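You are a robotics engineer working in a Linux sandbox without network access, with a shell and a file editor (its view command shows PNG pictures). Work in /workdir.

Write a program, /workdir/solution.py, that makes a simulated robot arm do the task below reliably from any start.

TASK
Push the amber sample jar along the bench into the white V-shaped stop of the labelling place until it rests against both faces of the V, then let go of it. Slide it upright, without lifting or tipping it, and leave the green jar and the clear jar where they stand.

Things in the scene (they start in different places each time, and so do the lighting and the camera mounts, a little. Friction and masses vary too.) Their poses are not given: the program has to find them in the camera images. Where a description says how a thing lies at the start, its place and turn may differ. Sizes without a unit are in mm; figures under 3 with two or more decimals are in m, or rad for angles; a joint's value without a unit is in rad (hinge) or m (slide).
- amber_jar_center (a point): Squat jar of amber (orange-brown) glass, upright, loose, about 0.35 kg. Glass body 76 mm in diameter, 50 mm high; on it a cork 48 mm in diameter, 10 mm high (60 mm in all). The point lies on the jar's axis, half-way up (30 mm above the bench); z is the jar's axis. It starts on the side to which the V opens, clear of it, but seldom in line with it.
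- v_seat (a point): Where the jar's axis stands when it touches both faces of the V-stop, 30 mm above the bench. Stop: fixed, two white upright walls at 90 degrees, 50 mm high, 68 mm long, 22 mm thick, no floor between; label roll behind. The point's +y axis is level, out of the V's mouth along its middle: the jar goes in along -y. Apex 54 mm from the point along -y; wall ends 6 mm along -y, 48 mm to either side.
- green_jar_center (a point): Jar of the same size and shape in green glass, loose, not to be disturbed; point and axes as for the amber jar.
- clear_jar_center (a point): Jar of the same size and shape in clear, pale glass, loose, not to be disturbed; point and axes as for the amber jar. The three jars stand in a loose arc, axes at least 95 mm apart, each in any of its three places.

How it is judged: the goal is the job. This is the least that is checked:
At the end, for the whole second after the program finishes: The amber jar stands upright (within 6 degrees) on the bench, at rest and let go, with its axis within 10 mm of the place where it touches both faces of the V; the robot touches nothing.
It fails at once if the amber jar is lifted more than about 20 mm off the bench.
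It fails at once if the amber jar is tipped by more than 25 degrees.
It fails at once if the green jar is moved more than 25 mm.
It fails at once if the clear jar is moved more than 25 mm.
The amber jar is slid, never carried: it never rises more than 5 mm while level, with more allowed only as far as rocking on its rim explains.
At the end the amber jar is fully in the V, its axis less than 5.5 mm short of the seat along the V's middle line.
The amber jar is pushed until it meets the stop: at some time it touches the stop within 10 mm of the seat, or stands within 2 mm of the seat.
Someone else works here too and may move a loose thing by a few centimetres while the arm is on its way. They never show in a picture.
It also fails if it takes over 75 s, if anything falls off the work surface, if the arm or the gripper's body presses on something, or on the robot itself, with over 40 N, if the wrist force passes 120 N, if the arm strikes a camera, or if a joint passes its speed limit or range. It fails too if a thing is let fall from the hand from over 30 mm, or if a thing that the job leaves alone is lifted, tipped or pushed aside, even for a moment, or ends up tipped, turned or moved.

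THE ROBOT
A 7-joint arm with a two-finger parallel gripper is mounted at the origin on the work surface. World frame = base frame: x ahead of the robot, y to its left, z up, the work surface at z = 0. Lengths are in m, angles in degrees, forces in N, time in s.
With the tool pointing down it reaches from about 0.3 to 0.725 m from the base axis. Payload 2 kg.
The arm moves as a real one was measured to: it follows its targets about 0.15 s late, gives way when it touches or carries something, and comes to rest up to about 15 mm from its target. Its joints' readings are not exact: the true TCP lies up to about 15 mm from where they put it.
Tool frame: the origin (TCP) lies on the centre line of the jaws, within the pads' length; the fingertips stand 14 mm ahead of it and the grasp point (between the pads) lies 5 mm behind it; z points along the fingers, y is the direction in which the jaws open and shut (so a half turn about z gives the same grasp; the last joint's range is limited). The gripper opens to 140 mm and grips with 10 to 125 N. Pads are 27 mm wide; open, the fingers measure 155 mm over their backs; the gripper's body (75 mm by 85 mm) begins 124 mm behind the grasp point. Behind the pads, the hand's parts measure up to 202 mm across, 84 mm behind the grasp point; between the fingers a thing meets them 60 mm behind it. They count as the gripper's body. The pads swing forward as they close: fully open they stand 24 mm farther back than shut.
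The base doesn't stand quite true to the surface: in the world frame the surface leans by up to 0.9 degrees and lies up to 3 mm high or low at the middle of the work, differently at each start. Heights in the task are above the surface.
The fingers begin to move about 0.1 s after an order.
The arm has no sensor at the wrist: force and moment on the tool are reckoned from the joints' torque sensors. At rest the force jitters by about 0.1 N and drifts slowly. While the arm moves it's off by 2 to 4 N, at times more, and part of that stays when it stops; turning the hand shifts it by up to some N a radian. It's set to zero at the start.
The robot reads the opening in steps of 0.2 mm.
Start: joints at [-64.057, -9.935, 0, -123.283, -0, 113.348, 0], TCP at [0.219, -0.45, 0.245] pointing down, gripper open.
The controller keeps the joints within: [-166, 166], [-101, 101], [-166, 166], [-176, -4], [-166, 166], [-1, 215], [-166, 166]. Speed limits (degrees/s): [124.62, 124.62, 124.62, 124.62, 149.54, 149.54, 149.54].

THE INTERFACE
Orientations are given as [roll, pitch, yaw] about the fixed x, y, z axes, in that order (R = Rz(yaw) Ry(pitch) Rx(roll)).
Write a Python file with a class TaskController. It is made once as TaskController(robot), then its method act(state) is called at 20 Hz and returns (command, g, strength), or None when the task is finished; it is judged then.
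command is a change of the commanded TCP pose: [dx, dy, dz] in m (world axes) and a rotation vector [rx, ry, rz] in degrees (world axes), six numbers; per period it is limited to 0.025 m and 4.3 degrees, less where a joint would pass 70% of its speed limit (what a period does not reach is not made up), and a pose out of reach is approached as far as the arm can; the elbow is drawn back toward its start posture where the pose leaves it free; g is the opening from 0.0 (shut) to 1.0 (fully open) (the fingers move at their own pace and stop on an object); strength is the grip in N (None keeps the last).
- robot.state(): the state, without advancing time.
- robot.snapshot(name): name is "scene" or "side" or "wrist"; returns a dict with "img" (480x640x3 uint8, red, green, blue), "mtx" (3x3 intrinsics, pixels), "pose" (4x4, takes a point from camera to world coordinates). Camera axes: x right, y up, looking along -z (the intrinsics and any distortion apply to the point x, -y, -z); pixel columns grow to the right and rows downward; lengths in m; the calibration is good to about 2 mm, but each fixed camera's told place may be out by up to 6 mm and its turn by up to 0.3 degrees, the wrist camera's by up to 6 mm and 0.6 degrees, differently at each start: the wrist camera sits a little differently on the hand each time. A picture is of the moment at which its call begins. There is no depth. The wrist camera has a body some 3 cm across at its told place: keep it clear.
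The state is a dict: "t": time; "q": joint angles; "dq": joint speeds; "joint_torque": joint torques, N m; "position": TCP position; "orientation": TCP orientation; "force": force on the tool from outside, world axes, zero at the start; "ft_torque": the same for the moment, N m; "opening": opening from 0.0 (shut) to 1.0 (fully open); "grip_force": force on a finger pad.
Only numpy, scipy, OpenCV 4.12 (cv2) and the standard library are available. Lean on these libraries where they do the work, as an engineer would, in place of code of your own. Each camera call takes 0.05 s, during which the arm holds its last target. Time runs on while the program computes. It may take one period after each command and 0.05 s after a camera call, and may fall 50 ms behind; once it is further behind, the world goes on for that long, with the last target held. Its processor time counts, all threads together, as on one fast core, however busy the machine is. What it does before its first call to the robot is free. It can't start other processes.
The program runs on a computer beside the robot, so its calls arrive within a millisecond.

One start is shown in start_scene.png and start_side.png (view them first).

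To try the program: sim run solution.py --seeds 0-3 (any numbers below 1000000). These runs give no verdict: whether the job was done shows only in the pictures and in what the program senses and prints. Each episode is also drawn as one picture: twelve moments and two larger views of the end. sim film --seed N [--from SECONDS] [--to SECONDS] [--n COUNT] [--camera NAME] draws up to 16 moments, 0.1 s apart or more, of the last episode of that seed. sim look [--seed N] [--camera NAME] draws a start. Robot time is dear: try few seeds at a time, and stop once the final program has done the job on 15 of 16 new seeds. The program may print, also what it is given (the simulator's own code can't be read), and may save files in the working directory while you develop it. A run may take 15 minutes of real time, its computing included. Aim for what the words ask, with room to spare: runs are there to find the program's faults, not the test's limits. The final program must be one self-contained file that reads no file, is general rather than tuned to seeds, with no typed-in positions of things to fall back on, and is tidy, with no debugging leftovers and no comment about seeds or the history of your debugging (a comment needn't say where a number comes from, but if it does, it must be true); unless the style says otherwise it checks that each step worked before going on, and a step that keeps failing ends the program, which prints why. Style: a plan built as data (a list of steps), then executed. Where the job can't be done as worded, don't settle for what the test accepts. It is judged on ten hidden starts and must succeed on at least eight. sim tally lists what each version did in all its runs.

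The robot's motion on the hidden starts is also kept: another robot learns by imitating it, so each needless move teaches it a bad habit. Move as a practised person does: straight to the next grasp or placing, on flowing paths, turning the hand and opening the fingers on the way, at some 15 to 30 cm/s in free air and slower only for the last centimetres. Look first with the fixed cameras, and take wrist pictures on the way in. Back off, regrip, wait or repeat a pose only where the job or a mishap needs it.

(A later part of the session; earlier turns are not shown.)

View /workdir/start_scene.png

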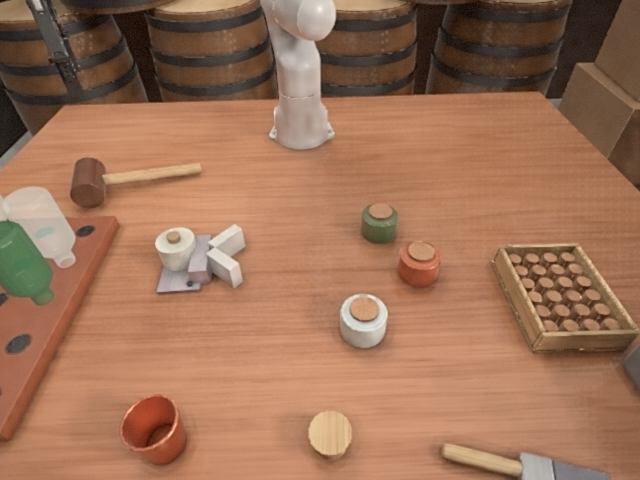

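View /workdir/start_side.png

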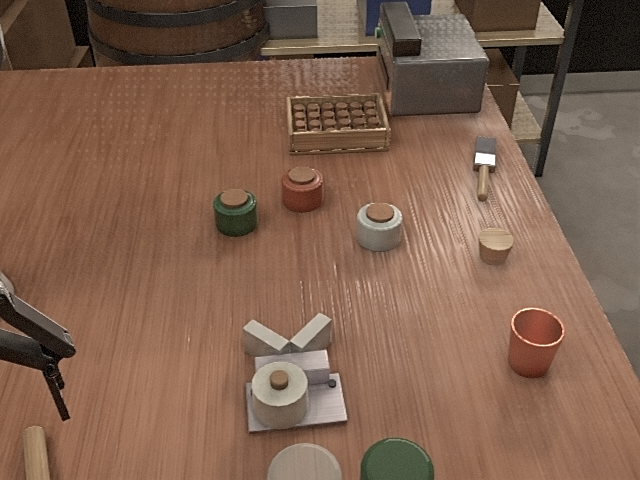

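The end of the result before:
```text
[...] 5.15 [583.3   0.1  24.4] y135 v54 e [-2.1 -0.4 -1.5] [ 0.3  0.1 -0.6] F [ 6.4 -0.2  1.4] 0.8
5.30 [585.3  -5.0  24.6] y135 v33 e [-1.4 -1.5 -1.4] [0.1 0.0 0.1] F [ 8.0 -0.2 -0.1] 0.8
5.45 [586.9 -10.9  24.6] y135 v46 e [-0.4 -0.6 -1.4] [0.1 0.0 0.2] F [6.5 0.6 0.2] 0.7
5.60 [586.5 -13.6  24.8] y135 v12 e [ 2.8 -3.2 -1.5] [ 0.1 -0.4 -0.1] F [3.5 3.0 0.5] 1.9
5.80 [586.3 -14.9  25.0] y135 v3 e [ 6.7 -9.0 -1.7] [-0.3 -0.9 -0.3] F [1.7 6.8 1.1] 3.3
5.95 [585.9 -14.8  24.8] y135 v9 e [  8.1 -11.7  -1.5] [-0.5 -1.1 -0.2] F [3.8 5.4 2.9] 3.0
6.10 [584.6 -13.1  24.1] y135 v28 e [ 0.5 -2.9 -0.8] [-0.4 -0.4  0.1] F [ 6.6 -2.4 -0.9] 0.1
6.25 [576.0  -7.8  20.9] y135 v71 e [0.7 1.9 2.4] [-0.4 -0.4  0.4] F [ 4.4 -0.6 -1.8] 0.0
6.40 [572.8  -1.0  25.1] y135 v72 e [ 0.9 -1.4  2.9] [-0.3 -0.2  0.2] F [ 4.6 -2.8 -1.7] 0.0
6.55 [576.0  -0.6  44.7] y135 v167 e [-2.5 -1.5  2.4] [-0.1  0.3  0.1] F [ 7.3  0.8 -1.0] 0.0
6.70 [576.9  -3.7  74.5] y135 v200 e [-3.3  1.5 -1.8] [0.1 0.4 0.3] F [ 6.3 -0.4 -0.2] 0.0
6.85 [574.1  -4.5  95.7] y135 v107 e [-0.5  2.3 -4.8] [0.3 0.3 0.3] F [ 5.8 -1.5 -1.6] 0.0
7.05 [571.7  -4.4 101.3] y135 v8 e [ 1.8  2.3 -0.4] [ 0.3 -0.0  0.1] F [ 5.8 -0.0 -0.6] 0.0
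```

```bash
cd /workdir && md5sum solution.py && wc -l solution.py && awk 'length>120' solution.py | wc -l; grep -n -i -E "debug|seed" solution.py; python3 -m pyflakes solution.py; cat solution.py | head -420
```

```bash
cd /workdir && sim tally | tail -40
```

```text
06d6c3d949331260910f1c9f4c9c6a12  solution.py
1068 solution.py
0
"""Push the amber jar into the V-stop.

The part-open fingers form a cradle behind the jar: two lines of contact centre it and steer it
without gripping it.  The fixed cameras give a map of the bench, a route is planned for jar and
fingers, and the wrist camera keeps the map up to date while the hand moves.
"""
from dataclasses import dataclass

import cv2
import numpy as np
from scipy import ndimage, optimize, sparse
from scipy.interpolate import BSpline
from scipy.sparse.csgraph import dijkstra
from scipy.spatial.transform import Rotation

cv2.setNumThreads(1)

# Sizes of the things, m.
JAR_RADIUS, JAR_HEIGHT = 0.038, 0.060
GLASS_PROFILE = ((0.036, 0.0), (0.038, 0.003), (0.038, 0.046), (0.036, 0.049), (0.030, 0.050))
CORK_PROFILE = ((0.023, 0.050), (0.0236, 0.060))
WALL_LENGTH, WALL_THICKNESS, WALL_HEIGHT = 0.068, 0.022, 0.050
APEX = JAR_RADIUS * np.sqrt(2)
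LABELLER = ((-0.070, -0.180), (0.070, -0.065))     # box round the roll's holder, in the seat's frame

# The hand, m.
FULL_OPENING, PAD_WIDTH, PAD_THICKNESS = 0.140, 0.027, 0.0075
CRADLE_OPENING = 0.060
CRADLE_FRONT = np.sqrt(JAR_RADIUS ** 2 - (CRADLE_OPENING / 2) ** 2)    # jar's axis to the pads' edges
CRADLE_DEPTH = CRADLE_FRONT + PAD_WIDTH / 2                            # jar's axis to the TCP
FINGERTIP = 0.008                                                      # ahead of the TCP, at that opening
REACH = (0.30, 0.74)                                                   # with the hand low over the bench
WRIST_TURN = np.radians(158)                                           # used part of the last joint's range

# The part of the bench that is mapped, in front of the base.
CELL = 0.0025
MAP_X, MAP_Y = np.arange(0.15, 0.85, CELL), np.arange(-0.45, 0.45, CELL)
MAP_POINTS = np.stack(np.meshgrid(MAP_X, MAP_Y, indexing="ij"), -1).astype(np.float32)


class StepFailed(Exception):
    """A step did not do what it should."""


def unit(angle):
    return np.stack([np.cos(angle), np.sin(angle)], -1)


def turn(points, angle):
    """Turn points (..., 2 or 3) about z."""
    c, s = np.cos(angle), np.sin(angle)
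    x, y = points[..., 0], points[..., 1]
    out = [c * x - s * y, s * x + c * y]
    if points.shape[-1] == 3:
        out.append(np.broadcast_to(points[..., 2], out[0].shape))
    return np.stack(out, -1)


def wrap(angle):
    return (angle + np.pi) % (2 * np.pi) - np.pi


def ramp(value, low, high):
    return np.clip((value - low) / (high - low), 0, 1)


def at_height(points, z):
    return np.concatenate([points, np.full(points.shape[:-1] + (1,), z, points.dtype)], -1)


def ring(radius, z, count):
    return at_height(radius * unit(np.linspace(0, 2 * np.pi, count, endpoint=False)), z)


def wall_outline(side):
    """Corners of one wall in the seat's frame (+y out of the mouth)."""
    along, out = np.array([side, 1]) / np.sqrt(2), np.array([side, -1]) / np.sqrt(2)
    return np.array([[0, -APEX] + a * WALL_LENGTH * along + b * WALL_THICKNESS * out
                     for a, b in ((0, 0), (1, 0), (1, 1), (0, 1))])


GLASS = np.vstack([ring(r, z, 48) for r, z in GLASS_PROFILE])
CORK = np.vstack([ring(r, z, 32) for r, z in CORK_PROFILE])
WALLS = [np.vstack([at_height(wall_outline(side), z) for z in (0.0, WALL_HEIGHT)]) for side in (-1, 1)]
PADS = [np.array([(x * PAD_WIDTH / 2, side * (CRADLE_OPENING / 2 + y), FINGERTIP - z)
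                  for x in (-1, 1) for y in (0.0005, PAD_THICKNESS) for z in (0, 0.05)]) for side in (-1, 1)]


# ---------------------------------------------------------------- vision

class View:
    """One picture with its calibration and the colour measures taken from it."""

    def __init__(self, shot):
        self.mtx, self.pose = np.array(shot["mtx"]), np.array(shot["pose"])
        self.rgb = shot["img"].astype(np.float32)
        red, green, _ = cv2.split(cv2.GaussianBlur(self.rgb, (0, 0), 0.8))
        self.grey = green
        ratio = (red + 4) / (green + 4)
        sample = ratio[::8, ::8]
        bench = np.median(sample[(sample > 1.15) & (green[::8, ::8] > 60)])
        self.tint = red - bench * green                  # zero on the bench, lit or shaded
        self.redness = np.log(ratio) / np.log(bench)     # 0 on grey things, 1 on the bench

    @property
    def eye(self):
        return self.pose[:3, 3]

    def project(self, points):
        matrix = self.mtx @ np.diag([1, -1, -1]) @ self.pose[:3, :3].T
        pixels = (points.reshape(-1, 3) - self.eye) @ matrix.T
        return (pixels[:, :2] / np.maximum(pixels[:, 2:], 1e-3)).reshape(points.shape[:-1] + (2,))

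    def sample(self, image, points):
        return sample_pixels(image, self.project(points))

    def shows(self, points, border=4):
        pixels = self.project(points)
        return ((pixels > border) & (pixels < np.array(self.grey.shape[::-1]) - border)).all(-1)

    def rectify(self, image, z):
        """The image as it lies on the plane at height z, on the cells of the map."""
        corners = MAP_POINTS[[0, 0, -1, -1], [0, -1, -1, 0]]
        cells = (corners - MAP_POINTS[0, 0])[:, ::-1] / CELL
        pixels = self.project(at_height(corners, z))
        warp = cv2.getPerspectiveTransform(cells.astype(np.float32), pixels.astype(np.float32))
        return cv2.warpPerspective(image, warp, MAP_POINTS.shape[1::-1],
                                   flags=cv2.INTER_LINEAR | cv2.WARP_INVERSE_MAP)


def sample_pixels(image, pixels):
    return cv2.remap(image, pixels.astype(np.float32), None, cv2.INTER_LINEAR,
                     borderMode=cv2.BORDER_REPLICATE)


def glass_colour(redness, amber):
    """How well a colour fits amber glass, or else green or clear glass: 0 to 1."""
    return ramp(redness, 1.1, 1.4) if amber else ramp(redness, 0.65, 0.35)


def jar_likeness(view, amber, places):
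    """For places (n, 3) on the bench: how much each looks like the foot of such a jar, 0 to 1."""
    cork = np.vstack([ring(0.019, JAR_HEIGHT, 8), [[0, 0, JAR_HEIGHT]]])
    flank = np.vstack([at_height(0.033 * unit(np.radians([-90, -55, -20, 20, 55, 90])), z) for z in (0.02, 0.045)])
    around = at_height(0.046 * unit(np.radians([-80, -40, 0, 40, 80])), 0.0)
    to_eye = view.eye - places
    facing = np.arctan2(to_eye[:, 1], to_eye[:, 0])[:, None]
    cork, flank, around = (view.sample(view.redness, places[:, None] + turn(part[None], facing))
                           for part in (cork, flank, around))
    corked = (ramp(cork, 0.35, 0.6) * ramp(cork, 1.45, 1.2)).mean(1)
    return corked * glass_colour(flank, amber).mean(1) * (1 - 0.5 * glass_colour(around, amber).mean(1))


def silhouette(view, vertices, spacing=4.0):
    """Points of a convex part along its outline in the picture, and the outward normals there."""
    pixels = view.project(vertices)
    hull = cv2.convexHull(pixels.astype(np.float32), returnPoints=False).ravel()
    hull = np.append(hull, hull[0])
    edges = np.diff(pixels[hull], axis=0)
    lengths = np.maximum(np.linalg.norm(edges, axis=1), 1e-6)
    run = np.append(0, np.cumsum(lengths))
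    stations = np.linspace(0, run[-1], int(np.clip(run[-1] / spacing, 30, 90)), endpoint=False)
    edge = np.searchsorted(run, stations, side="right") - 1
    share = ((stations - run[edge]) / lengths[edge])[:, None]
    points = (1 - share) * vertices[hull[edge]] + share * vertices[hull[edge + 1]]
    return points, edges[edge][:, ::-1] * [1, -1] / lengths[edge, None]


def find_edges(image, pixels, normals, sign, reach):
    """Distance along each normal to the strongest edge with `sign` inside, and its strength."""
    steps = np.arange(-reach - 1, reach + 1.1, 0.5)
    profile = sign * sample_pixels(image, pixels[:, None] + steps[:, None] * normals[:, None])
    slope = profile[:, :-4] - profile[:, 4:]
    best = np.clip(slope.argmax(1), 1, slope.shape[1] - 2)
    before, peak, after = (slope[np.arange(len(best)), best + k] for k in (-1, 0, 1))
    shift = np.clip(0.5 * (before - after) / np.minimum(before - 2 * peak + after, -1e-3), -1, 1)
    return steps[best + 2] + 0.5 * shift, np.where(peak >= np.maximum(before, after), peak, 0)


def fit_outline(view, image, parts, pose, slack, reaches=(8, 5, 3, 2)):
    """Move a model until its outline lies on the picture's edges.

    parts: (vertices, sign of the image inside); pose: x, y, z, yaw; slack: how far each may be out.
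    Returns the pose and the share of the outline that was found.
    """
    guess, pose, slack = np.array(pose, float), np.array(pose, float), np.array(slack)
    for reach in reaches:
        rows = []
        for vertices, sign in parts:
            points, normals = silhouette(view, turn(vertices, pose[3]) + pose[:3])
            pixels = view.project(points)
            offset, strength = find_edges(image, pixels, normals, sign, reach)
            swing = np.cross([0, 0, 1], points - pose[:3])
            moves = np.concatenate([np.broadcast_to(np.eye(3)[:, None], (3,) + points.shape), swing[None]])
            jacobian = ((view.project(points + 1e-4 * moves) - pixels) * normals).sum(-1).T / 1e-4
            rows.append(np.column_stack([jacobian, offset, ramp(strength, 4, 14) * view.shows(points)]))
        jacobian, offset, weight = np.split(np.vstack(rows), [4, 5], axis=1)
        offset, weight, step = offset.ravel(), weight.ravel(), np.zeros(4)
        for scale in (reach, reach / 2, 1.0, 0.7):
            robust = weight / (1 + ((offset - jacobian @ step) / scale) ** 2)
            weighted = jacobian.T * robust / 4
            step = np.linalg.solve(weighted @ jacobian + np.diag(slack ** -2.0),
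                                   weighted @ offset + (guess - pose) / slack ** 2)
        pose += step
    return pose, np.mean((np.abs(offset - jacobian @ step) < 1.2) * (weight > 0.3))


def fit_jar(view, amber, place, height_slack):
    image, sign = 60 * np.clip(view.redness, 0, 1.9), 1 if amber else -1
    pose, found = fit_outline(view, image, [(GLASS, sign), (CORK, -sign)], np.append(place, 0),
                              (0.02, 0.02, height_slack, 1e-4))
    return pose[:3], found


def fit_stop(view, pose, height_slack, turn_slack, reaches):
    return fit_outline(view, view.tint, [(wall, -1) for wall in WALLS], pose,
                       (0.02, 0.02, height_slack, turn_slack), reaches)


def slide_outline(view, image, parts, pose, radius):
    """The pose, shifted in x and y to where the image has the most contrast across the outline."""
    steps = np.linspace(-radius, radius, 21)
    shifts = np.stack(np.meshgrid(steps, steps, [0], [0]), -1).reshape(-1, 4)
    contrast = 0
    for vertices, sign in parts:
        points, normals = silhouette(view, turn(vertices, pose[3]) + pose[:3])
        pixels = view.project(points + shifts[:, None, :3])
        inside, outside = (sample_pixels(image, pixels + side * normals) for side in (-2.5, 2.5))
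        contrast = contrast + (np.clip(sign * (inside - outside), -30, 30) * view.shows(points)).sum(1)
    return pose + shifts[contrast.argmax()]


def track_jar(view, amber, near, others, height_slack, radius=0.06):
    """The jar's foot, looked for round the place `near` and away from the other jars; or None."""
    steps = np.arange(-radius, radius + 1e-6, 0.005)
    places = near + np.stack(np.meshgrid(steps, steps, [0]), -1).reshape(-1, 3)
    apart = np.linalg.norm(places[:, None, :2] - others[:, :2], axis=-1).min(1) > 0.05
    places = places[apart & view.shows(places + [0, 0, JAR_HEIGHT], 15)]
    if not len(places):
        return None
    likeness = jar_likeness(view, amber, places)
    if likeness.max() < 0.55:
        return None
    best = places[(likeness - 3 * np.linalg.norm(places - near, axis=1)).argmax()]
    weights = likeness ** 8 * (np.linalg.norm(places - best, axis=1) < 0.02)
    place, found = fit_jar(view, amber, np.average(places, axis=0, weights=weights), height_slack)
    return place if found > 0.3 and found * likeness.max() > 0.28 else None


def track_stop(view, near):
    """The seat's pose, if the ends of both walls are in the picture; or None."""
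    ends = np.array([wall_outline(side)[1] for side in (-1, 1)])
    if not view.shows(turn(at_height(ends, WALL_HEIGHT), near[3]) + near[:3], 25).all():
        return None
    start = slide_outline(view, view.tint, [(wall, -1) for wall in WALLS], near, 0.024)
    pose, found = fit_stop(view, start, 0.005, 0.02, (6, 3, 2))
    return pose if found > 0.35 else None


def sight_pads(view):
    """How far from their true place a view in the tool's frame shows the pads; or None."""
    parts = [(pad, -1) for pad in PADS]
    start = slide_outline(view, view.grey, parts, np.zeros(4), 0.010)
    pose, found = fit_outline(view, view.grey, parts, start, (0.005, 0.005, 0.002, 1e-4), (4, 2, 2))
    return pose[:3] if found > 0.3 else None


def spot_stop(views):
    """Pose of the seat: match two pale wall tops on the map, keep the match whose outline fits best."""
    pale = np.min([view.rectify(ramp(view.redness, 0.65, 0.4) * ramp(view.grey, 70, 120), WALL_HEIGHT)
                   for view in views], axis=0)
    pale = np.ascontiguousarray(cv2.blur(pale, (3, 3))[::2, ::2])
    cells = np.stack(np.meshgrid(*2 * [np.arange(-18, 19) * 2 * CELL], indexing="ij"), -1)
    matches = []
    for yaw in np.radians(np.arange(-180, 180, 10)):
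        local = turn(cells, -yaw)
        distance = wall_distance(local)
        tops = distance < 0
        bare = (distance > 0.007) & (distance < 0.028) & (local[..., 1] > -0.045)
        score = cv2.filter2D(pale, -1, (tops / tops.sum() - bare / bare.sum()).astype(np.float32))
        matches.append((score.max(), np.append(MAP_POINTS[::2, ::2].reshape(-1, 2)[score.argmax()], [0, yaw])))
    matches.sort(key=lambda match: -match[0])
    fits = [[fit_stop(view, pose, 1e-4, 0.2, (9, 6, 3, 2)) for view in views] for _, pose in matches[:10]]
    return agreed(max(fits, key=lambda pair: sum(found for _, found in pair)), "the V-stop")


def box_distance(points, low, high):
    """Signed distance from a box with its sides along the axes."""
    x, y = (np.maximum(low[k] - points[..., k], points[..., k] - high[k]) for k in (0, 1))
    return np.hypot(np.maximum(x, 0), np.maximum(y, 0)) + np.minimum(np.maximum(x, y), 0)


def wall_distance(local):
    """Signed distance from the walls, for points in the seat's frame."""
    x, y = np.abs(local[..., 0]), local[..., 1] + APEX
    return box_distance(np.stack([x + y, x - y], -1) / np.sqrt(2), (0, 0), (WALL_LENGTH, WALL_THICKNESS))


def agreed(fits, what):
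    """Mean of the fixed cameras' fits, each weighted by the share of the outline it found."""
    poses, found = map(np.array, zip(*fits))
    if found.max() < 0.25:
        raise StepFailed(f"the outline of {what} is not to be seen")
    return np.average(poses, axis=0, weights=ramp(found, 0.15, 0.4))


def spot_jars(views, amber, count, stop):
    """Places of `count` jars of a kind: those of the likely spots whose outlines fit best."""
    what = "the amber jar" if amber else "the green or the clear jar"
    cells = MAP_POINTS[::2, ::2]
    free = box_distance(turn(cells - stop[:2], -stop[3]), *LABELLER) > 0.02
    likeness = np.zeros((len(views),) + free.shape, np.float32)
    for view, own in zip(views, likeness):
        hint = free & (view.rectify(glass_colour(view.redness, amber), 0.015)[::2, ::2] > 0.3)
        if hint.any():
            own[hint] = jar_likeness(view, amber, at_height(cells[hint], 0.0))
    loose = ndimage.maximum_filter(likeness, (1, 5, 5))      # the cameras disagree by a centimetre or so
    score = loose.min(0) + 0.25 * loose.max(0)
    candidates = []
    while len(candidates) < count + 3 and score.max() > 0.15:
        distance = np.linalg.norm(cells - cells.reshape(-1, 2)[score.argmax()], axis=-1)
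        starts = [cells.reshape(-1, 2)[(own - distance * 5 - (distance > 0.025)).argmax()] for own in likeness]
        fits = [fit_jar(view, amber, np.append(start, 0), 1e-4) for view, start in zip(views, starts)]
        candidates.append((max(found for _, found in fits) + 0.25 * score.max(), fits))
        score[distance < 0.07] = 0
    if len(candidates) < count:
        raise StepFailed(f"{what} is not to be seen")
    candidates.sort(key=lambda candidate: -candidate[0])
    return [agreed(fits, what) for _, fits in candidates[:count]]


def unlike_bench(view):
    """Masks of the pixels that are oddly coloured or rich in edges, and of those that are dark."""
    logs = np.log((cv2.GaussianBlur(view.rgb, (0, 0), 1.0) + 8) / 110)
    levels = 128 + cv2.transform(logs, np.array([[200, -200, 0], [0, 200, -200], [0, 70, 0]], np.float32))
    coarse = cv2.resize(levels, None, fx=0.25, fy=0.25, interpolation=cv2.INTER_AREA)
    bench = cv2.medianBlur(np.clip(coarse, 0, 255).astype(np.uint8), 41)
    red, yellow, light = cv2.split(levels - cv2.resize(bench, levels.shape[1::-1]))
    shade = np.maximum(-light, 0)                        # shadows are a little warmer than the lit bench
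    glare = yellow < 0.5 * red                           # and glare is greyer
    coloured = ((red < -9) & ~glare) | (np.maximum(red, yellow) > 12 + 0.7 * shade)
    edged = np.hypot(cv2.Sobel(light, -1, 1, 0), cv2.Sobel(light, -1, 0, 1)) > 44
    return coloured | edged, shade > 14


def spot_clutter(scene, side, known_parts, known_cells):
    """Cells of the map over which, at some height, both views show something other than bench.

    The scene view decides; the side view, which has more glare, only rules out what it sees bare.
    """
    masks = [unlike_bench(scene)[0], np.logical_or(*unlike_bench(side))]
    masks = [cv2.morphologyEx(mask.astype(np.uint8), cv2.MORPH_CLOSE, np.ones((size, size)))
             for mask, size in zip(masks, (5, 11))]
    for view, mask, hidden in zip((scene, side), masks, (0, 1)):
        for part in known_parts:
            hull = cv2.convexHull(view.project(part).astype(np.int32))
            cv2.fillConvexPoly(mask, hull, hidden)
            cv2.polylines(mask, [hull], True, hidden, 12)
    masks[0] = cv2.morphologyEx(masks[0], cv2.MORPH_OPEN, np.ones((9, 9)))      # drops the rims of shadows
    taken = np.max([scene.rectify(masks[0], z) & side.rectify(masks[1], z) for z in (0.015, 0.035, 0.055)], axis=0)
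    taken[known_cells] = 0
    _, labels, stats, _ = cv2.connectedComponentsWithStats(taken)
    return (labels > 0) & (stats[labels, cv2.CC_STAT_AREA] * CELL ** 2 > 0.03 ** 2)


# ---------------------------------------------------------------- the map and the route

@dataclass
class Bench:
    """Where things are.  jars: rows x, y, z of the feet, the amber jar first; stop: x, y, z, yaw."""
    jars: np.ndarray
    stop: np.ndarray
    clutter: np.ndarray                 # distance to unnamed things, on the cells of the map
    shift: np.ndarray                   # from the fixed cameras' frame to that of the arm's readings

    @property
    def inward(self):
        """Heading of a push straight into the V."""
        return (self.stop[3] - np.pi / 2) % (2 * np.pi)

    def room(self, points):
        """Distance from points to the nearest loose thing other than the amber jar."""
        jars = np.minimum(*(np.hypot(points[..., 0] - x, points[..., 1] - y) for x, y, _ in self.jars[1:]))
        cells = (points - self.shift[:2] - MAP_POINTS[0, 0]) / CELL
        clutter = ndimage.map_coordinates(self.clutter, np.moveaxis(cells, -1, 0), order=1, mode="nearest")
        return np.minimum(jars - JAR_RADIUS, np.maximum(clutter, -0.01))

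    def room_at_stop(self, points):
        return stop_distance(points, self.stop)


def stop_distance(points, stop):
    local = turn(points - stop[:2], -stop[3])
    return np.minimum(wall_distance(local), box_distance(local, *LABELLER))


def survey(views):
    """The map of the bench from the fixed cameras."""
    stop = spot_stop(views)
    jars = np.array(spot_jars(views, True, 1, stop) + spot_jars(views, False, 2, stop))
    known = [np.vstack([GLASS, CORK]) + jar for jar in jars] + [turn(wall, stop[3]) + stop[:3] for wall in WALLS]
    taken = spot_clutter(*views, known, stop_distance(MAP_POINTS, stop) < 0.03)
    clutter = cv2.distanceTransform((~taken).astype(np.uint8), cv2.DIST_L2, 5) * CELL
    return Bench(jars, stop, np.minimum(clutter, 1.0), np.zeros(3))


# Outline of the fingers round the jar's axis, for a push along +x.
FINGERS = np.array([(-CRADLE_FRONT - back * PAD_WIDTH, side * (CRADLE_OPENING / 2 + out * 0.009))
                    for side in (-1, 1) for back, out in ((0, 1), (0.5, 1), (1, 1), (1, 0))])
# How far the jar's course may differ from the hand's heading: as a rule, at most, and in the V.
SKEW, MOST_SKEW, END_SKEW = np.radians([22, 38, 18])
WANTED_ROOM, LEAST_ROOM = 0.022, 0.003
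RUN_IN = 0.02                   # the route ends this far out of the seat; the rest is straight
TIGHT_GAP = 0.009               # room is planned for the cradle to come down this far behind the jar
PUSH_SPEED, SEAT_SPEED, PUSH_ACCELERATION = 0.15, 0.04, 0.25
TURN_RATE = np.radians(75)


def fingers_at(poses):
    return poses[..., None, :2] + turn(FINGERS, poses[..., 2:])
```

```text
version 1, dev/snap.py: 8 runs, on seeds 0-7; peak wrist force 0 N, highest fall 0 mm, largest shift of a thing to be left alone 0 mm
version 2, dev/exp.py: 1 runs, on seeds 6; peak wrist force 7 N, highest fall 0 mm, largest shift of a thing to be left alone 0 mm
version 3, dev/dbg.py: 1 runs, on seeds 2; peak wrist force 11 N, highest fall 0 mm, largest shift of a thing to be left alone 0 mm
version 4, dev/dbg.py: 2 runs, on seeds 4,7; peak wrist force 15 N, highest fall 0 mm, largest shift of a thing to be left alone 0 mm
version 5, dev/dbg.py: 4 runs, on seeds 0-1,3,5; peak wrist force 17 N, highest fall 0 mm, largest shift of a thing to be left alone 0 mm
version 6, dev/dbg.py: 2 runs, on seeds 1,5; peak wrist force 16 N, highest fall 0 mm, largest shift of a thing to be left alone 0 mm
version 7, dev/dbg.py: 5 runs, on seeds 100,102,104,106-107; peak wrist force 14 N, highest fall 0 mm, largest shift of a thing to be left alone 0 mm
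version 8, dev/fault.py: 1 runs, on seeds 108; peak wrist force 10 N, highest fall 0 mm, largest shift of a thing to be left alone 0 mm
version 9, solution.py: 8 runs, on seeds 2001-2008; peak wrist force 26 N, highest fall 0 mm, largest shift of a thing to be left alone 0 mm
version 10, dev/dbg.py: 1 runs, on seeds 2006; peak wrist force 25 N, highest fall 0 mm, largest shift of a thing to be left alone 0 mm
version 11, dev/dbg.py: 2 runs, on seeds 2003,2006; peak wrist force 12 N, highest fall 0 mm, largest shift of a thing to be left alone 0 mm
The program as it stands hasn't run.
```

```bash
cd /workdir && sed -n 420,760p solution.py
```

```bash
cd /workdir && sed -n 760,1070p solution.py
```

```text
    return poses[..., None, :2] + turn(FINGERS, poses[..., 2:])


def margins(bench, poses):
    """For poses (..., 3) of jar x, y and hand heading: room left to loose things, to the stop, and
    to the arm's limits."""
    place, heading = poses[..., :2], poses[..., 2]
    fingers = fingers_at(poses)
    loose = np.concatenate([bench.room(place)[..., None] - JAR_RADIUS, bench.room(fingers)], -1)
    fixed = np.minimum(bench.room_at_stop(place) - JAR_RADIUS, bench.room_at_stop(fingers).min(-1))
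    return loose, fixed, arm_margin(place, heading)


def arm_margin(place, heading):
    """Room to the ends of the reach and of the last joint's range (the tool's yaw is heading - pi)."""
    tcp = place - CRADLE_DEPTH * unit(heading)
    radius, bearing = np.hypot(tcp[..., 0], tcp[..., 1]), np.arctan2(tcp[..., 1], tcp[..., 0])
    return np.minimum(np.minimum(radius - REACH[0], REACH[1] - radius),
                      0.1 * (WRIST_TURN - np.abs(heading - np.pi - bearing)))


def behind(poses, gap):
    """The poses with the cradle drawn back from the jar."""
    return poses - at_height(np.asarray(gap)[..., None] * unit(poses[..., 2]), 0.0)


def landing_room(bench, poses, gap):
    """Room round the fingers when they come down `gap` behind the jar."""
    fingers = fingers_at(behind(poses, gap))
    return np.minimum(bench.room(fingers), bench.room_at_stop(fingers))


def search_route(bench, heading=None):
    """Cheapest way to the V's mouth on a lattice of jar places and hand headings."""
    step, pad = 0.01, 0.17
    start, goal = bench.jars[0, :2], bench.stop[:2] - RUN_IN * unit(bench.inward)
    low, high = (np.round(v / step).astype(int) for v in (np.minimum(goal - start, 0) - pad,
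                                                          np.maximum(goal - start, 0) + pad))
    places = start + step * np.stack(np.meshgrid(*map(np.arange, low, high + 1), indexing="ij"), -1)
    headings = np.radians(np.arange(0, 391, 15))

    def room_at(field, offset):
        return sample_pixels(field, (places + offset - MAP_POINTS[0, 0])[..., ::-1] / CELL)

    loose, fixed = (f(MAP_POINTS).astype(np.float32) for f in (bench.room, bench.room_at_stop))
    either = np.minimum(loose, fixed + 0.010)
    jar_room = room_at(np.minimum(loose, fixed + 0.014), 0) - JAR_RADIUS
    room = np.stack([np.min([jar_room] + [room_at(either, point) for point in turn(FINGERS, h)], axis=0)
                     for h in headings], -1)
    limits = arm_margin(places[:, :, None], headings)
    toll = 1 + 8 * ramp(room, WANTED_ROOM, 0) ** 2 + 60 * ramp(room, 0.009, 0) + 300 * (limits < 0)
    toll[room < -0.004] = np.inf

    index = np.arange(toll.size).reshape(toll.shape)
    moves = [(x, y, 0) for x in range(-2, 3) for y in range(-2, 3) if np.gcd(x, y) == 1] + [(0, 0, 1), (0, 0, -1)]
    links = []
    for move in moves:
        here, there = (tuple(slice(max(-s * m, 0), n - max(s * m, 0)) for m, n in zip(move, toll.shape))
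                       for s in (1, -1))
        skew = np.abs(wrap(np.arctan2(move[1], move[0]) - headings[here[2]])) * (move[2] == 0)
        length = step * (np.hypot(*move[:2]) + 0.8 * abs(move[2]))
        cost = length * (1 + 0.5 * skew ** 2 + 3 * np.maximum(skew - SKEW, 0)) * (toll[here] + toll[there]) / 2
        good = np.isfinite(cost) & (skew <= MOST_SKEW)
        links.append((cost[good], index[there][good], index[here][good]))
    cost, rows, columns = map(np.concatenate, zip(*links))
    graph = sparse.csr_matrix((cost, (rows, columns)), shape=(toll.size, toll.size))

    lasts = index[tuple(np.round((goal - start) / step).astype(int) - low)][np.abs(headings - bench.inward) < END_SKEW]
    total, onward, _ = dijkstra(graph, indices=lasts, return_predecessors=True, min_only=True)
    firsts = index[tuple(-low)]
    if heading is None:
        landing = landing_room(bench, np.column_stack([np.tile(start, (len(headings), 1)), headings]), TIGHT_GAP)
        entry = 0.25 * ramp(landing.min(-1), 0.016, 0) ** 2 + 3 * ramp(landing.min(-1), 0.006, -0.006)
    else:
        entry = 10 * np.abs(headings - heading)
    node = firsts[(total[firsts] + entry).argmin()]
    if not np.isfinite(total[node]):
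        raise StepFailed("there is no free way from the amber jar to the V")
    route = []
    while node >= 0:
        x, y, k = np.unravel_index(node, toll.shape)
        route.append([*places[x, y], headings[k]])
        node = onward[node]
    route[0][2] = route[0][2] if heading is None else heading
    return np.array(route + [[*goal, route[-1][2]]])


def route_lengths(route):
    """Distance along a route, a turn of the hand counting as the way its fingers go."""
    return np.append(0, np.cumsum(np.linalg.norm(np.diff(route, axis=0) * [1, 1, 0.05], axis=1)))


def resample(route, at, lengths):
    return np.stack([np.interp(at, lengths, column) for column in route.T], -1)


def smooth_route(bench, rough, under_way=False):
    """A short, smooth spline near the rough route that keeps its distance from everything.

    With the push under way it leaves as the rough route does; else the first heading is free.
    """
    samples, knots = 48, 9
    lengths = route_lengths(rough)
    basis = BSpline.design_matrix(np.linspace(0, 1, samples), np.r_[0, 0, 0, np.linspace(0, 1, knots - 2), 1, 1, 1],
                                  3).toarray()
    control = np.linalg.lstsq(basis, resample(rough, np.linspace(0, lengths[-1], samples), lengths), rcond=None)[0]
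    control[[0, -1]] = rough[[0, -1]]
    course = np.arctan2(*(control[1] - control[0])[1::-1])
    free = np.ones(control.shape, bool)
    free[0, :2] = free[-1, :2] = False
    free[0, 2] = not under_way
    scale = np.broadcast_to([1, 1, 20.0], control.shape)[free]
    pace = max(lengths[-1], 0.05) / samples

    def routes(values):
        points = np.tile(control, (len(values), 1, 1))
        points[:, free] = values * scale
        return basis @ points

    def faults(values):
        route = routes(values)
        loose, fixed, limits = margins(bench, route)
        steps = np.diff(route, axis=1) / pace
        along, across = np.moveaxis(turn(steps[..., :2], -(route[:, 1:, 2] + route[:, :-1, 2]) / 2), -1, 0)
        landing = landing_room(bench, route[:, 0], TIGHT_GAP)
        askew = np.abs(route[:, -1, 2] - bench.inward)
        aside, out = np.moveaxis(turn(route[..., :2] - bench.stop[:2], -bench.stop[3]), -1, 0)
        terms = [
            # short and smooth
            steps * [0.5, 0.5, 0.035], np.diff(steps, axis=1) * [4, 4, 0.3],
            # the jar stays in the cradle
            0.5 * across, 4 * np.maximum(np.abs(across) - np.tan(SKEW) * along, 0),
            30 * np.maximum(np.abs(across) - np.tan(MOST_SKEW) * along, 0),
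            # room to spare
            50 * np.maximum(WANTED_ROOM - loose, 0), 400 * np.maximum(0.010 - loose, 0),
            400 * np.maximum(0.007 - fixed, 0), 1000 * np.maximum(0.003 - limits, 0),
            # straight into the V
            3 * askew, 40 * np.maximum(askew - END_SKEW, 0), 3 * turn(steps[:, -1, :2], -bench.inward)[:, 1:],
            100 * (aside - aside[:, -1:]) * ramp(np.hypot(aside, out), 0.07, 0.03),
        ]
        if under_way:
            terms += [4 * turn(steps[:, 0, :2], -course)[:, 1:]]
        else:
            terms += [200 * np.maximum(WANTED_ROOM - landing, 0), 1000 * np.maximum(0.010 - landing, 0)]
        return np.concatenate([term.reshape(len(values), -1) for term in terms], axis=1)

    def slopes(values):
        batch = faults(np.vstack([values, values + 1e-5 * np.eye(len(values))]))
        return (batch[1:] - batch[0]).T / 1e-5

    best = optimize.least_squares(lambda values: faults(values[None])[0], control[free] / scale, slopes,
                                  method="lm", ftol=2e-3, max_nfev=30)
    return routes(best.x[None])[0]


def least_room(bench, route, under_way=False):
    """The least distance to loose things along a route, the fingers' landing included."""
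    room = margins(bench, route)[0].min()
    return room if under_way else min(room, landing_room(bench, route[0], TIGHT_GAP).min())


def plan_route(bench, heading=None):
    """Route (n, 3) of the jar's x, y and the hand's heading, from the jar to the V's mouth.

    heading: that of the hand, if it is behind the jar already.
    """
    aside, out = turn(bench.jars[0, :2] - bench.stop[:2], -bench.stop[3])
    if abs(aside) < 0.012 and -0.01 < out < RUN_IN + 0.015:           # in the mouth already
        return np.array([[*bench.jars[0, :2], bench.inward if heading is None else heading]])
    route = smooth_route(bench, search_route(bench, heading), heading is not None)
    _, fixed, limits = margins(bench, route)
    needed = min(LEAST_ROOM, bench.room(route[0, None, :2])[0] - JAR_RADIUS - 0.001)      # it may start closer
    if least_room(bench, route, heading is not None) < needed or fixed.min() < -0.002 or limits.min() < -0.01:
        raise StepFailed("the best way from the amber jar to the V is too tight")
    return route


def best_gap(bench, pose):
    """The gap behind the jar that leaves the fingers most room, both to it and to other things."""
    gaps = np.linspace(TIGHT_GAP - 0.002, 0.018, 12)
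    to_jar = np.hypot(CRADLE_OPENING / 2, CRADLE_FRONT + gaps) - JAR_RADIUS
    room = np.minimum(to_jar, landing_room(bench, np.tile(pose, (len(gaps), 1)), gaps).min(-1) - 0.002)
    return gaps[room.argmax()]


def route_speeds(bench, route):
    """Speed along a route that ends in the seat: lower in narrows and quick turns, and at the end."""
    steps = np.diff(route_lengths(route)) + 1e-6
    speeds = np.interp(margins(bench, route)[0].min(-1), (0.006, 0.018), (0.07, PUSH_SPEED))
    speeds[:-1] = np.minimum(speeds[:-1], 0.7 * TURN_RATE * steps / (np.abs(np.diff(route[:, 2])) + 1e-9))
    speeds[-2:] = np.minimum(speeds[-2:], (1.5 * SEAT_SPEED, SEAT_SPEED))
    for k in reversed(range(len(steps))):
        speeds[k] = min(speeds[k], np.sqrt(speeds[k + 1] ** 2 + 2 * PUSH_ACCELERATION * steps[k]))
    return speeds


# ---------------------------------------------------------------- the arm

PERIOD = 0.05
FREE_SPEED, FREE_ACCELERATION = 0.28, 0.7
PUSH_HEIGHT = 0.020 + FINGERTIP                 # of the TCP above the bench
CLEAR_HEIGHT = JAR_HEIGHT + 0.020 + FINGERTIP   # fingertips well above the corks
DOWN = Rotation.from_euler("x", np.pi)

# The links (modified Denavit-Hartenberg a, d, alpha) and the flange's distance behind the TCP.
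LINKS = ((0, 0.333, 0), (0, 0, -90), (0, 0.316, 90), (0.0825, 0, 90), (-0.0825, 0.384, -90), (0, 0, 90), (0.088, 0, 90))
FLANGE = 0.230
# A model of how the arm follows its target, matched to its logged motion: springs and dampers at the
# joints and at the flange, and dry friction in the joints (SI units).
JOINT_SPRING, FLANGE_SPRING = np.diag([40, 30, 50, 25, 35, 25, 10]), np.diag(3 * [770] + 3 * [16])
JOINT_DAMPER, FLANGE_DAMPER = np.diag([4, 6, 5, 5, 3, 2, 1]), np.diag(3 * [39] + 3 * [2.2])
JOINT_FRICTION = np.array([0.8, 1.25, 0.7, 1.12, 0.83, 0.83, 0.42])


def jacobians(state):
    """The Jacobians of the TCP and of the flange."""
    frame, axes, origins = np.eye(4), [], []
    for (a, d, alpha), q in zip(LINKS, state["q"]):
        link = np.eye(4)
        link[:3, :3] = Rotation.from_euler("XZ", [alpha, q], degrees=True).as_matrix()
        link[:3, 3] = [a, 0, 0] + d * link[:3, 2]
        frame = frame @ link
        axes.append(frame[:3, 2])
        origins.append(frame[:3, 3])
    return [np.hstack([np.cross(axes, state["position"] - back * axes[-1] - origins), axes]).T for back in (0, FLANGE)]


def tool_pose(state):
    pose = np.eye(4)
    pose[:3, :3] = Rotation.from_euler("xyz", state["orientation"], degrees=True).as_matrix()
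    pose[:3, 3] = state["position"]
    return pose


def capped(vector, limit):
    return vector * min(1.0, limit / max(np.linalg.norm(vector), 1e-12))


def pursue(error, velocity, speed, acceleration, dt):
    """The next velocity of a smooth move that comes to rest at zero error."""
    distance = np.linalg.norm(error)
    ease = 0.07 * acceleration
    wanted = min(speed, np.sqrt(1.5 * acceleration * distance + ease ** 2) - ease, distance / dt)
    return velocity + capped(error * wanted / max(distance, 1e-9) - velocity, acceleration * dt)


@dataclass
class Order:
    """What a step wants of the arm for one period."""
    reference: np.ndarray       # x, y, z, yaw
    pause: bool = False         # a picture follows, during which the target is held
    cradling: bool = False      # the pads cling to the jar: insisting on the height would press or lift it
    soft: np.ndarray = None     # a level direction in which the hand is left to give way to what it meets


class Servo:
    """Keeps the hand on a reference (x, y, z, yaw), pointing down, in spite of joint friction.

    Poses are six numbers here: x, y, z, tilt about x and y, yaw.  The readings are compared with where
    the reference should have brought the lagging arm by now, and the difference is fed back; what the
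    joints' friction and damping will cost is added in advance.
    """
    GAIN, INTEGRAL_GAIN = 0.3, 2.5
    DELAY, FREQUENCY, DAMPING = 0.09, 13.5, 0.6

    def __init__(self, state):
        self.sent = np.r_[state["position"], 0, 0, np.radians(state["orientation"][2])]
        self.reference = self.sent[[0, 1, 2, 5]]
        self.nominal, self.changes = self.sent.copy(), []
        self.integral, self.sliding = np.zeros(6), np.zeros(7)
        self.time = state["t"]
        self.observe(state)

    @staticmethod
    def attitude(pose):
        return Rotation.from_rotvec([pose[3], pose[4], 0]) * Rotation.from_euler("z", pose[5]) * DOWN

    def observe(self, state):
        self.state = state
        self.dt, self.time = np.clip(state["t"] - self.time, PERIOD, 2 * PERIOD), state["t"]
        self.changes = [(t, change) for t, change in self.changes if self.time - t < 1.0]
        self.expected = self.nominal - sum(change * self.still_to_come(self.time - t) for t, change in self.changes)
        attitude = Rotation.from_euler("xyz", state["orientation"], degrees=True)
        self.error = np.r_[self.expected[:3] - state["position"],
                           (self.attitude(self.expected) * attitude.inv()).as_rotvec()]

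    def still_to_come(self, age):
        """The share of a change of target that the arm has not yet made."""
        phase, swing = max(age - self.DELAY, 0) * self.FREQUENCY, np.sqrt(1 - self.DAMPING ** 2)
        return np.exp(-self.DAMPING * phase) * (np.cos(swing * phase) + self.DAMPING / swing * np.sin(swing * phase))

    def allowance(self, velocity, error):
        """How far ahead to aim so as to overcome friction and make all joints lag alike."""
        tcp, flange = jacobians(self.state)
        spring = JOINT_SPRING + flange.T @ FLANGE_SPRING @ flange
        damper = JOINT_DAMPER + flange.T @ FLANGE_DAMPER @ flange
        speeds, errors = (np.linalg.pinv(tcp) @ np.column_stack([velocity, error])).T
        self.sliding += 0.6 * (np.clip((speeds + 2 * errors) / 0.02, -1, 1) - self.sliding)
        torques = 0.9 * JOINT_FRICTION * self.sliding + damper @ speeds
        return tcp @ np.linalg.solve(spring, torques) - 2 * self.DAMPING / self.FREQUENCY * velocity

    def command(self, order):
        """The period's command.  Before a pause it aims ahead, to keep the pace even."""
        reference, soft = order.reference, order.soft
        target, velocity = (np.insert(v, 3, [0, 0]) for v in (reference, (reference - self.reference) / self.dt))
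        self.reference = np.array(reference)
        error = self.error.copy()
        if order.cradling:
            error[2] -= np.clip(error[2], -0.004, 0.004)
        if soft is not None:
            error[:2] -= (error[:2] @ soft) * soft
            error[3:5] = 0
        self.integral += self.INTEGRAL_GAIN * self.dt * error
        self.integral = np.r_[capped(self.integral[:3], 0.03), capped(self.integral[3:], 0.1)]
        correction = self.integral + self.GAIN * error + self.allowance(velocity, error)
        step = target + order.pause * velocity * PERIOD / 2 + correction - self.sent
        step = np.r_[capped(step[:3], 0.0245), capped(step[3:], np.radians(4.2))]
        rotation = self.attitude(self.sent + step) * self.attitude(self.sent).inv()
        self.sent = self.sent + step
        self.changes.append((self.time, self.sent - correction - self.nominal))
        self.nominal = self.sent - correction
        return np.r_[step[:3], rotation.as_rotvec(degrees=True)]


# ---------------------------------------------------------------- the job

@dataclass(frozen=True)
class Step:
    name: str
    action: str                 # a method of TaskController: yields Orders, raises StepFailed
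    tries: int = 3


PLAN = [
    Step("find the jars and the V, and plan the route", "look"),
    Step("bring the cradle down behind the amber jar", "reach_behind"),
    Step("push the jar to the mouth of the V", "push"),
    Step("push the jar home", "seat"),
    Step("let go and lift the hand", "let_go"),
    Step("see that the jar stands in the V", "confirm", tries=2),
]
```

```text
]
TIME_LIMIT = 68.0


class TaskController:
    """Carries out PLAN.  After a failed step the hand is lifted clear and the plan starts afresh."""

    def __init__(self, robot):
        self.robot = robot
        self.servo = None
        self.bench = self.route = None
        self.aim = None                     # where the cradle must be for the jar to be seated
        self.push_z = self.free_force = None
        self.scene_bias = np.zeros(3)       # from the scene camera's frame to that of the first map
        self.level = 0.0                    # height of the bench under the amber jar, by the arm's readings
        self.pad_sightings = []
        self.anchor = None                  # where the TCP was when the wrist camera last placed the map
        self.looked = self.saw_amber = self.saw_stop = -np.inf
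        self.program = self.execute(PLAN)

    def act(self, state):
        if self.servo is None:
            self.servo = Servo(state)
        self.servo.observe(state)
        if state["t"] > TIME_LIMIT:
            print("Stopped: out of time.")
            return None
        order = next(self.program, None)
        if order is None:
            return None
        return self.servo.command(order), CRADLE_OPENING / FULL_OPENING, 60.0

    def execute(self, plan):
        failures = dict.fromkeys(plan, 0)
        while True:
            try:
                for step in plan:
                    yield from getattr(self, step.action)()
                print("Done: the amber jar stands in the V.")
                return
            except StepFailed as reason:
                failures[step] += 1
                print(f"Could not {step.name}: {reason}.")
                yield from self.withdraw(0.2)
                if failures[step] >= step.tries:
                    print(f"Stopped: that step failed {step.tries} times.")
                    return

    # ---- looking

    def catch_up(self):
        """Read the arm again after a picture or a long computation."""
        self.servo.time -= self.servo.dt
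        self.servo.observe(self.robot.state())

    def wrist_look(self, approaching=False, amber_known=False):
        """Update the map from a wrist picture; things not seen follow the shift of those that are.

        amber_known: the amber jar is known to stand as mapped, so it can serve as a landmark if nothing else does.
        """
        bench, state = self.bench, self.robot.state()
        tool, view = tool_pose(state), View(self.robot.snapshot("wrist"))
        self.looked = state["t"]
        view.pose = np.linalg.inv(tool) @ view.pose
        cradled = abs(state["opening"] * FULL_OPENING - CRADLE_OPENING) < 0.001
        if approaching and cradled and tool[2, 3] > self.level + CLEAR_HEIGHT - 0.01:      # clear of their shadows
            self.pad_sightings += [offset for offset in [sight_pads(view)] if offset is not None]
        if self.pad_sightings:                           # the pads show where the camera really sits
            view.pose[:3, 3] -= np.median(self.pad_sightings, axis=0)
        view.pose = tool @ view.pose

        jars = [track_jar(view, k == 0, jar, np.delete(bench.jars, k, 0), 0.006) for k, jar in enumerate(bench.jars)]
        stop = track_stop(view, bench.stop)
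        credible = 0.03 if self.anchor is None else 0.006 + 0.06 * np.linalg.norm(tool[:3, 3] - self.anchor)
        shifts = {k: new[:3] - old[:3] for k, (old, new) in enumerate(zip([*bench.jars, bench.stop], [*jars, stop]))
                  if new is not None and np.linalg.norm(new[:2] - old[:2]) < credible}
        drifts = [shift for k, shift in shifts.items() if k > 0 or (amber_known and len(shifts) == 1)]
        if drifts:
            self.anchor = tool[:3, 3]
        drift = np.median(drifts, axis=0) if drifts else np.zeros(3)
        bench.shift = bench.shift + drift
        bench.jars = np.array([a + drift if b is None else b for a, b in zip(bench.jars, jars)])
        bench.stop = bench.stop + np.append(drift, 0) if stop is None else stop
        if jars[0] is not None:
            self.level += 0.4 * (jars[0][2] - self.level)
            self.saw_amber = self.looked
        if stop is not None:
            self.saw_stop = self.looked
        self.catch_up()

    def scene_look(self):
        """Notice jars that someone has moved."""
        bench, view = self.bench, View(self.robot.snapshot("scene"))
        self.looked = self.servo.time
        offset = self.scene_bias + bench.shift
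        for k in range(3):
            near = np.append((bench.jars[k] - offset)[:2], 0)
            place = track_jar(view, k == 0, near, np.delete(bench.jars, k, 0) - offset, 1e-4)
            if place is not None and np.linalg.norm(place - near) > 0.013:
                bench.jars[k] += place - near
        self.catch_up()

    def hand_at(self, pose, height):
        """The reference that cradles a jar at pose (x, y, heading)."""
        return np.r_[pose[:2] - CRADLE_DEPTH * unit(pose[2]), self.level + height, pose[2] - np.pi]

    def cradle(self):
        """Where a jar in the cradle stands now, by the arm's readings."""
        return (tool_pose(self.servo.state) @ [-CRADLE_DEPTH, 0, 0, 1])[:2]

    # ---- steps

    def look(self):
        """Map the bench from the fixed cameras and plan the route."""
        views = [View(self.robot.snapshot(name)) for name in ("scene", "side")]
        self.bench, self.anchor = survey(views), None
        self.scene_bias = np.median([jar - fit_jar(views[0], k == 0, jar, 1e-4)[0]
                                     for k, jar in enumerate(self.bench.jars)], axis=0)
        self.route = plan_route(self.bench)
        self.catch_up()
        yield from ()

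    def bend_route(self, start_move, end_move, room_before, heading=None):
        """Bend the route to the updated map; reshape it where it has lost room, or else plan anew."""
        bench, under_way = self.bench, heading is not None
        lengths = route_lengths(self.route)
        blend = (lengths / max(lengths[-1], 0.02))[:, None]
        self.route = self.route + at_height((1 - blend) * start_move + blend * end_move, 0.0)
        if lengths[-1] > 0.04 and least_room(bench, self.route, under_way) < min(room_before, WANTED_ROOM) - 0.003:
            self.route = smooth_route(bench, self.route, under_way)
        room = least_room(bench, self.route, under_way)
        cramped = room < (LEAST_ROOM if under_way else min(0.010, room_before - 0.003))
        if cramped or np.linalg.norm(start_move) > 0.02:
            self.route = plan_route(bench, heading)
        self.catch_up()

    def reach_behind(self):
        """Sweep to the place behind the jar and down, looking on the way."""
        servo, bench, started = self.servo, self.bench, self.servo.time
        reference, velocity = servo.reference.copy(), np.zeros(4)
        top = max(reference[2], CLEAR_HEIGHT)
        # Which camera to use at which distance still to go; after these, the wrist camera.
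        sights = [(0.40, "wrist"), (0.15, "wrist"), (0.07, "scene"), (0.05, "wrist"), (0.01, "scene")]
        landing = behind(self.route[0], best_gap(bench, self.route[0]))
        way = self.hand_at(landing, 0) - reference
        speed = np.clip(np.linalg.norm(way[:2]) * TURN_RATE / (abs(way[3]) + 0.1), 0.15, FREE_SPEED)
        amber_known = False
        rest_force = None                                # set once the fingers may come down
        while True:
            way = self.hand_at(landing, PUSH_HEIGHT) - reference
            off = np.linalg.norm(way[:2]) + 0.06 * abs(way[3])
            height = reference[2] - self.level
            if rest_force is None:
                if (height < CLEAR_HEIGHT + 0.025 and off < 0.004 and np.linalg.norm(servo.error[:2]) < 0.005
                        and servo.time - self.saw_amber < 0.6):
                    rest_force = servo.state["force"][2]
                elif servo.time - started > 8:
                    raise StepFailed("the wrist camera does not show the jar where it should be")
                way[2] = min(top, self.level + CLEAR_HEIGHT + 0.19 * np.sqrt(off)) - reference[2]
            elif off > 0.012:
                if height < CLEAR_HEIGHT - 0.012:
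                    raise StepFailed("a jar moved as the fingers came down")
                rest_force = None
            elif servo.state["force"][2] - rest_force > 12 or servo.error[2] < -0.012:
                raise StepFailed("the fingers came down on something")
            elif height < PUSH_HEIGHT + 0.010:
                return

            velocity = np.r_[pursue(way[:2], velocity[:2], speed, FREE_ACCELERATION, servo.dt),
                             pursue(way[2:3], velocity[2:3], 0.13, FREE_ACCELERATION, servo.dt),
                             pursue(way[3:], velocity[3:], TURN_RATE, 3.5, servo.dt)]
            reference = reference + velocity * servo.dt
            due = (servo.time - self.looked > (0.14 if sights else 0.24) and height > PUSH_HEIGHT + 0.02
                   and (not sights or np.linalg.norm(way[:2]) < sights[0][0]))
            yield Order(reference, due)
            if due:
                amber, seat, room = bench.jars[0, :2].copy(), bench.stop[:2].copy(), least_room(bench, self.route)
                if sights and sights.pop(0)[1] == "scene":
                    self.scene_look()
                    amber_known = True
                else:
                    self.wrist_look(True, amber_known)
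                self.bend_route(bench.jars[0, :2] - amber, bench.stop[:2] - seat, room)
                landing = behind(self.route[0], best_gap(bench, self.route[0]))

    def pushing_at(self, pose):
        """The reference for a jar pose.  Its height eases toward that for pushing, and up if the hand bears down."""
        servo = self.servo
        bearing = servo.state["force"][2] - self.free_force[2]
        self.push_z += 0.002 * np.clip(bearing - 2.5, 0, 5) * servo.dt
        self.push_z = np.clip(self.push_z, self.level + PUSH_HEIGHT - 0.005, self.level + PUSH_HEIGHT + 0.008)
        reference = self.hand_at(pose, 0)
        reference[2] = 0.6 * servo.reference[2] + 0.4 * self.push_z
        return reference

    def cradle_look(self):
        """A wrist picture while pushing; returns how far the jar is from its place in the cradle."""
        cradle = self.cradle()
        if (cradle - self.bench.jars[0, :2]) @ unit(self.servo.reference[3] + np.pi) > 0:
            self.bench.jars[0, :2] = cradle
        self.wrist_look()
        return self.bench.jars[0, :2] - cradle

    def aim_for(self, slip):
        """Where to take the cradle; a small slip is an error of sight, which the V's place shares."""
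        return self.bench.stop[:2] - (slip if np.linalg.norm(slip) < 0.004 else 0)

    def aimed_pose(self):
        """The jar pose (x, y, heading) that the present reference cradles."""
        heading = self.servo.reference[3] + np.pi
        return np.append(self.servo.reference[:2] + CRADLE_DEPTH * unit(heading), heading)

    def push(self):
        """Follow the route to just short of the seat, keeping it true to what the wrist camera sees."""
        servo, bench = self.servo, self.bench
        self.aim = bench.stop[:2].copy()
        self.push_z, self.free_force = self.level + PUSH_HEIGHT, np.array(servo.state["force"])
        speed = 0.0
        while True:
            route = np.vstack([self.aimed_pose(), self.route, np.append(self.aim, self.route[-1, 2])])
            lengths, speeds = route_lengths(route), route_speeds(bench, route)
            done, due = 0.0, False
            while not due:
                resistance = np.linalg.norm(servo.state["force"] - self.free_force)
                if np.linalg.norm(servo.error[:2]) > 0.02 or resistance > 25:
                    raise StepFailed("something is in the way")
                speed = min(speed + PUSH_ACCELERATION * servo.dt, np.interp(done, lengths, speeds))
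                done += speed * servo.dt
                left = lengths[-1] - done
                due = servo.time - self.looked > (0.25 if left < 0.1 else 0.5) and lengths[1] < done < lengths[-2]
                yield Order(self.pushing_at(resample(route, done, lengths)), due, cradling=done > lengths[1])
                if left < 0.012:
                    return

            here = self.aimed_pose()
            self.route = np.vstack([here, route[:-1][lengths[:-1] > done]])
            room = least_room(bench, self.route, True)
            slip = self.cradle_look()
            if servo.time - self.saw_amber > 1.5 or np.linalg.norm(slip) > 0.02:
                raise StepFailed("the jar has left the cradle")
            change = self.aim_for(slip) - self.aim
            self.aim += change
            bench.jars[0, :2] = here[:2]
            self.bend_route(np.zeros(2), change, room, here[2])
            bench.jars[0, :2] = self.cradle()

    def short_of_seat(self):
        return np.linalg.norm(self.bench.jars[0, :2] - self.bench.stop[:2])

    def seat(self):
        """Go on along the V's middle line until the jar stalls against both faces."""
        servo, bench = self.servo, self.bench
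        inward = unit(bench.inward)
        place, heading = np.split(self.aimed_pose(), [2])
        trail, press = [], 0.007
        while True:
            aside = self.aim - place - ((self.aim - place) @ inward) * inward
            place = place + (SEAT_SPEED * inward + capped(aside / 0.15, 0.5 * SEAT_SPEED)) * servo.dt
            touching = (self.aim - self.cradle()) @ inward < 0.008
            due = not trail and servo.time - self.saw_stop > 0.5
            yield Order(self.pushing_at(np.append(place, heading)), due, True, inward if touching else None)
            if due:
                self.aim = self.aim_for(self.cradle_look())
            trail.append(self.cradle() @ inward)
            lead = servo.error[:2] @ inward
            if lead > press and len(trail) > 3 and trail[-1] - trail[-4] < 0.001:
                self.aim = self.aim_for(self.cradle_look())
                if min(self.saw_amber, self.saw_stop) == self.looked and self.short_of_seat() < 0.002:
                    return
                across = unit(bench.stop[3])             # it is caught on one face: lean it toward the other
                self.aim += np.clip((bench.stop[:2] - bench.jars[0, :2]) @ across, -0.004, 0.004) * across
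                press = lead + 0.005
            if lead > 0.03 or (place - self.aim) @ inward > 0.05:
                raise StepFailed("the jar does not come to rest in the V")

    def withdraw(self, height):
        """Draw the cradle back from the jar and lift it, in one sweep; slowly while close to something."""
        servo = self.servo
        reference, velocity = servo.reference.copy(), np.zeros(3)
        goal, forward = reference[:3].copy(), unit(reference[3] + np.pi)
        touch, over_corks = np.array(servo.state["position"][:2]), self.level + JAR_HEIGHT + FINGERTIP
        low, cramped = servo.state["position"][2] < over_corks - 0.01, False
        if low:
            pose = np.append(self.cradle(), reference[3] + np.pi)
            gap = best_gap(self.bench, pose)
            goal[:2] = touch - gap * forward
            cramped = gap < 0.012 or self.bench.room(fingers_at(behind(pose, gap))).min() < WANTED_ROOM
        while reference[2] < self.level + height - 0.001 or abs(servo.expected[2] - reference[2]) > 0.004:
            pressing = low and (servo.expected[:2] - touch) @ forward > 0
            if (reference[:2] - goal[:2]) @ forward < 0.005:
                goal[2] = max(goal[2], self.level + height)
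            lift = 0.06 if cramped and reference[2] < over_corks else 0.17
            velocity = np.r_[pursue((goal - reference[:3])[:2], velocity[:2], 0.15, FREE_ACCELERATION, servo.dt),
                             pursue((goal - reference[:3])[2:], velocity[2:], lift, FREE_ACCELERATION, servo.dt)]
            reference[:3] += velocity * servo.dt
            yield Order(reference, cradling=pressing, soft=forward if pressing else None)

    def let_go(self):
        yield from self.withdraw(CLEAR_HEIGHT + 0.02)
        if self.servo.state["position"][2] < self.level + CLEAR_HEIGHT:
            raise StepFailed("the hand has not come clear")

    def confirm(self):
        self.wrist_look()
        if min(self.saw_amber, self.saw_stop) < self.looked:
            raise StepFailed("the wrist camera does not show both jar and V")
        if self.short_of_seat() > 0.0035:
            raise StepFailed(f"the jar is {1000 * self.short_of_seat():.0f} mm from the seat")
        yield from ()
```

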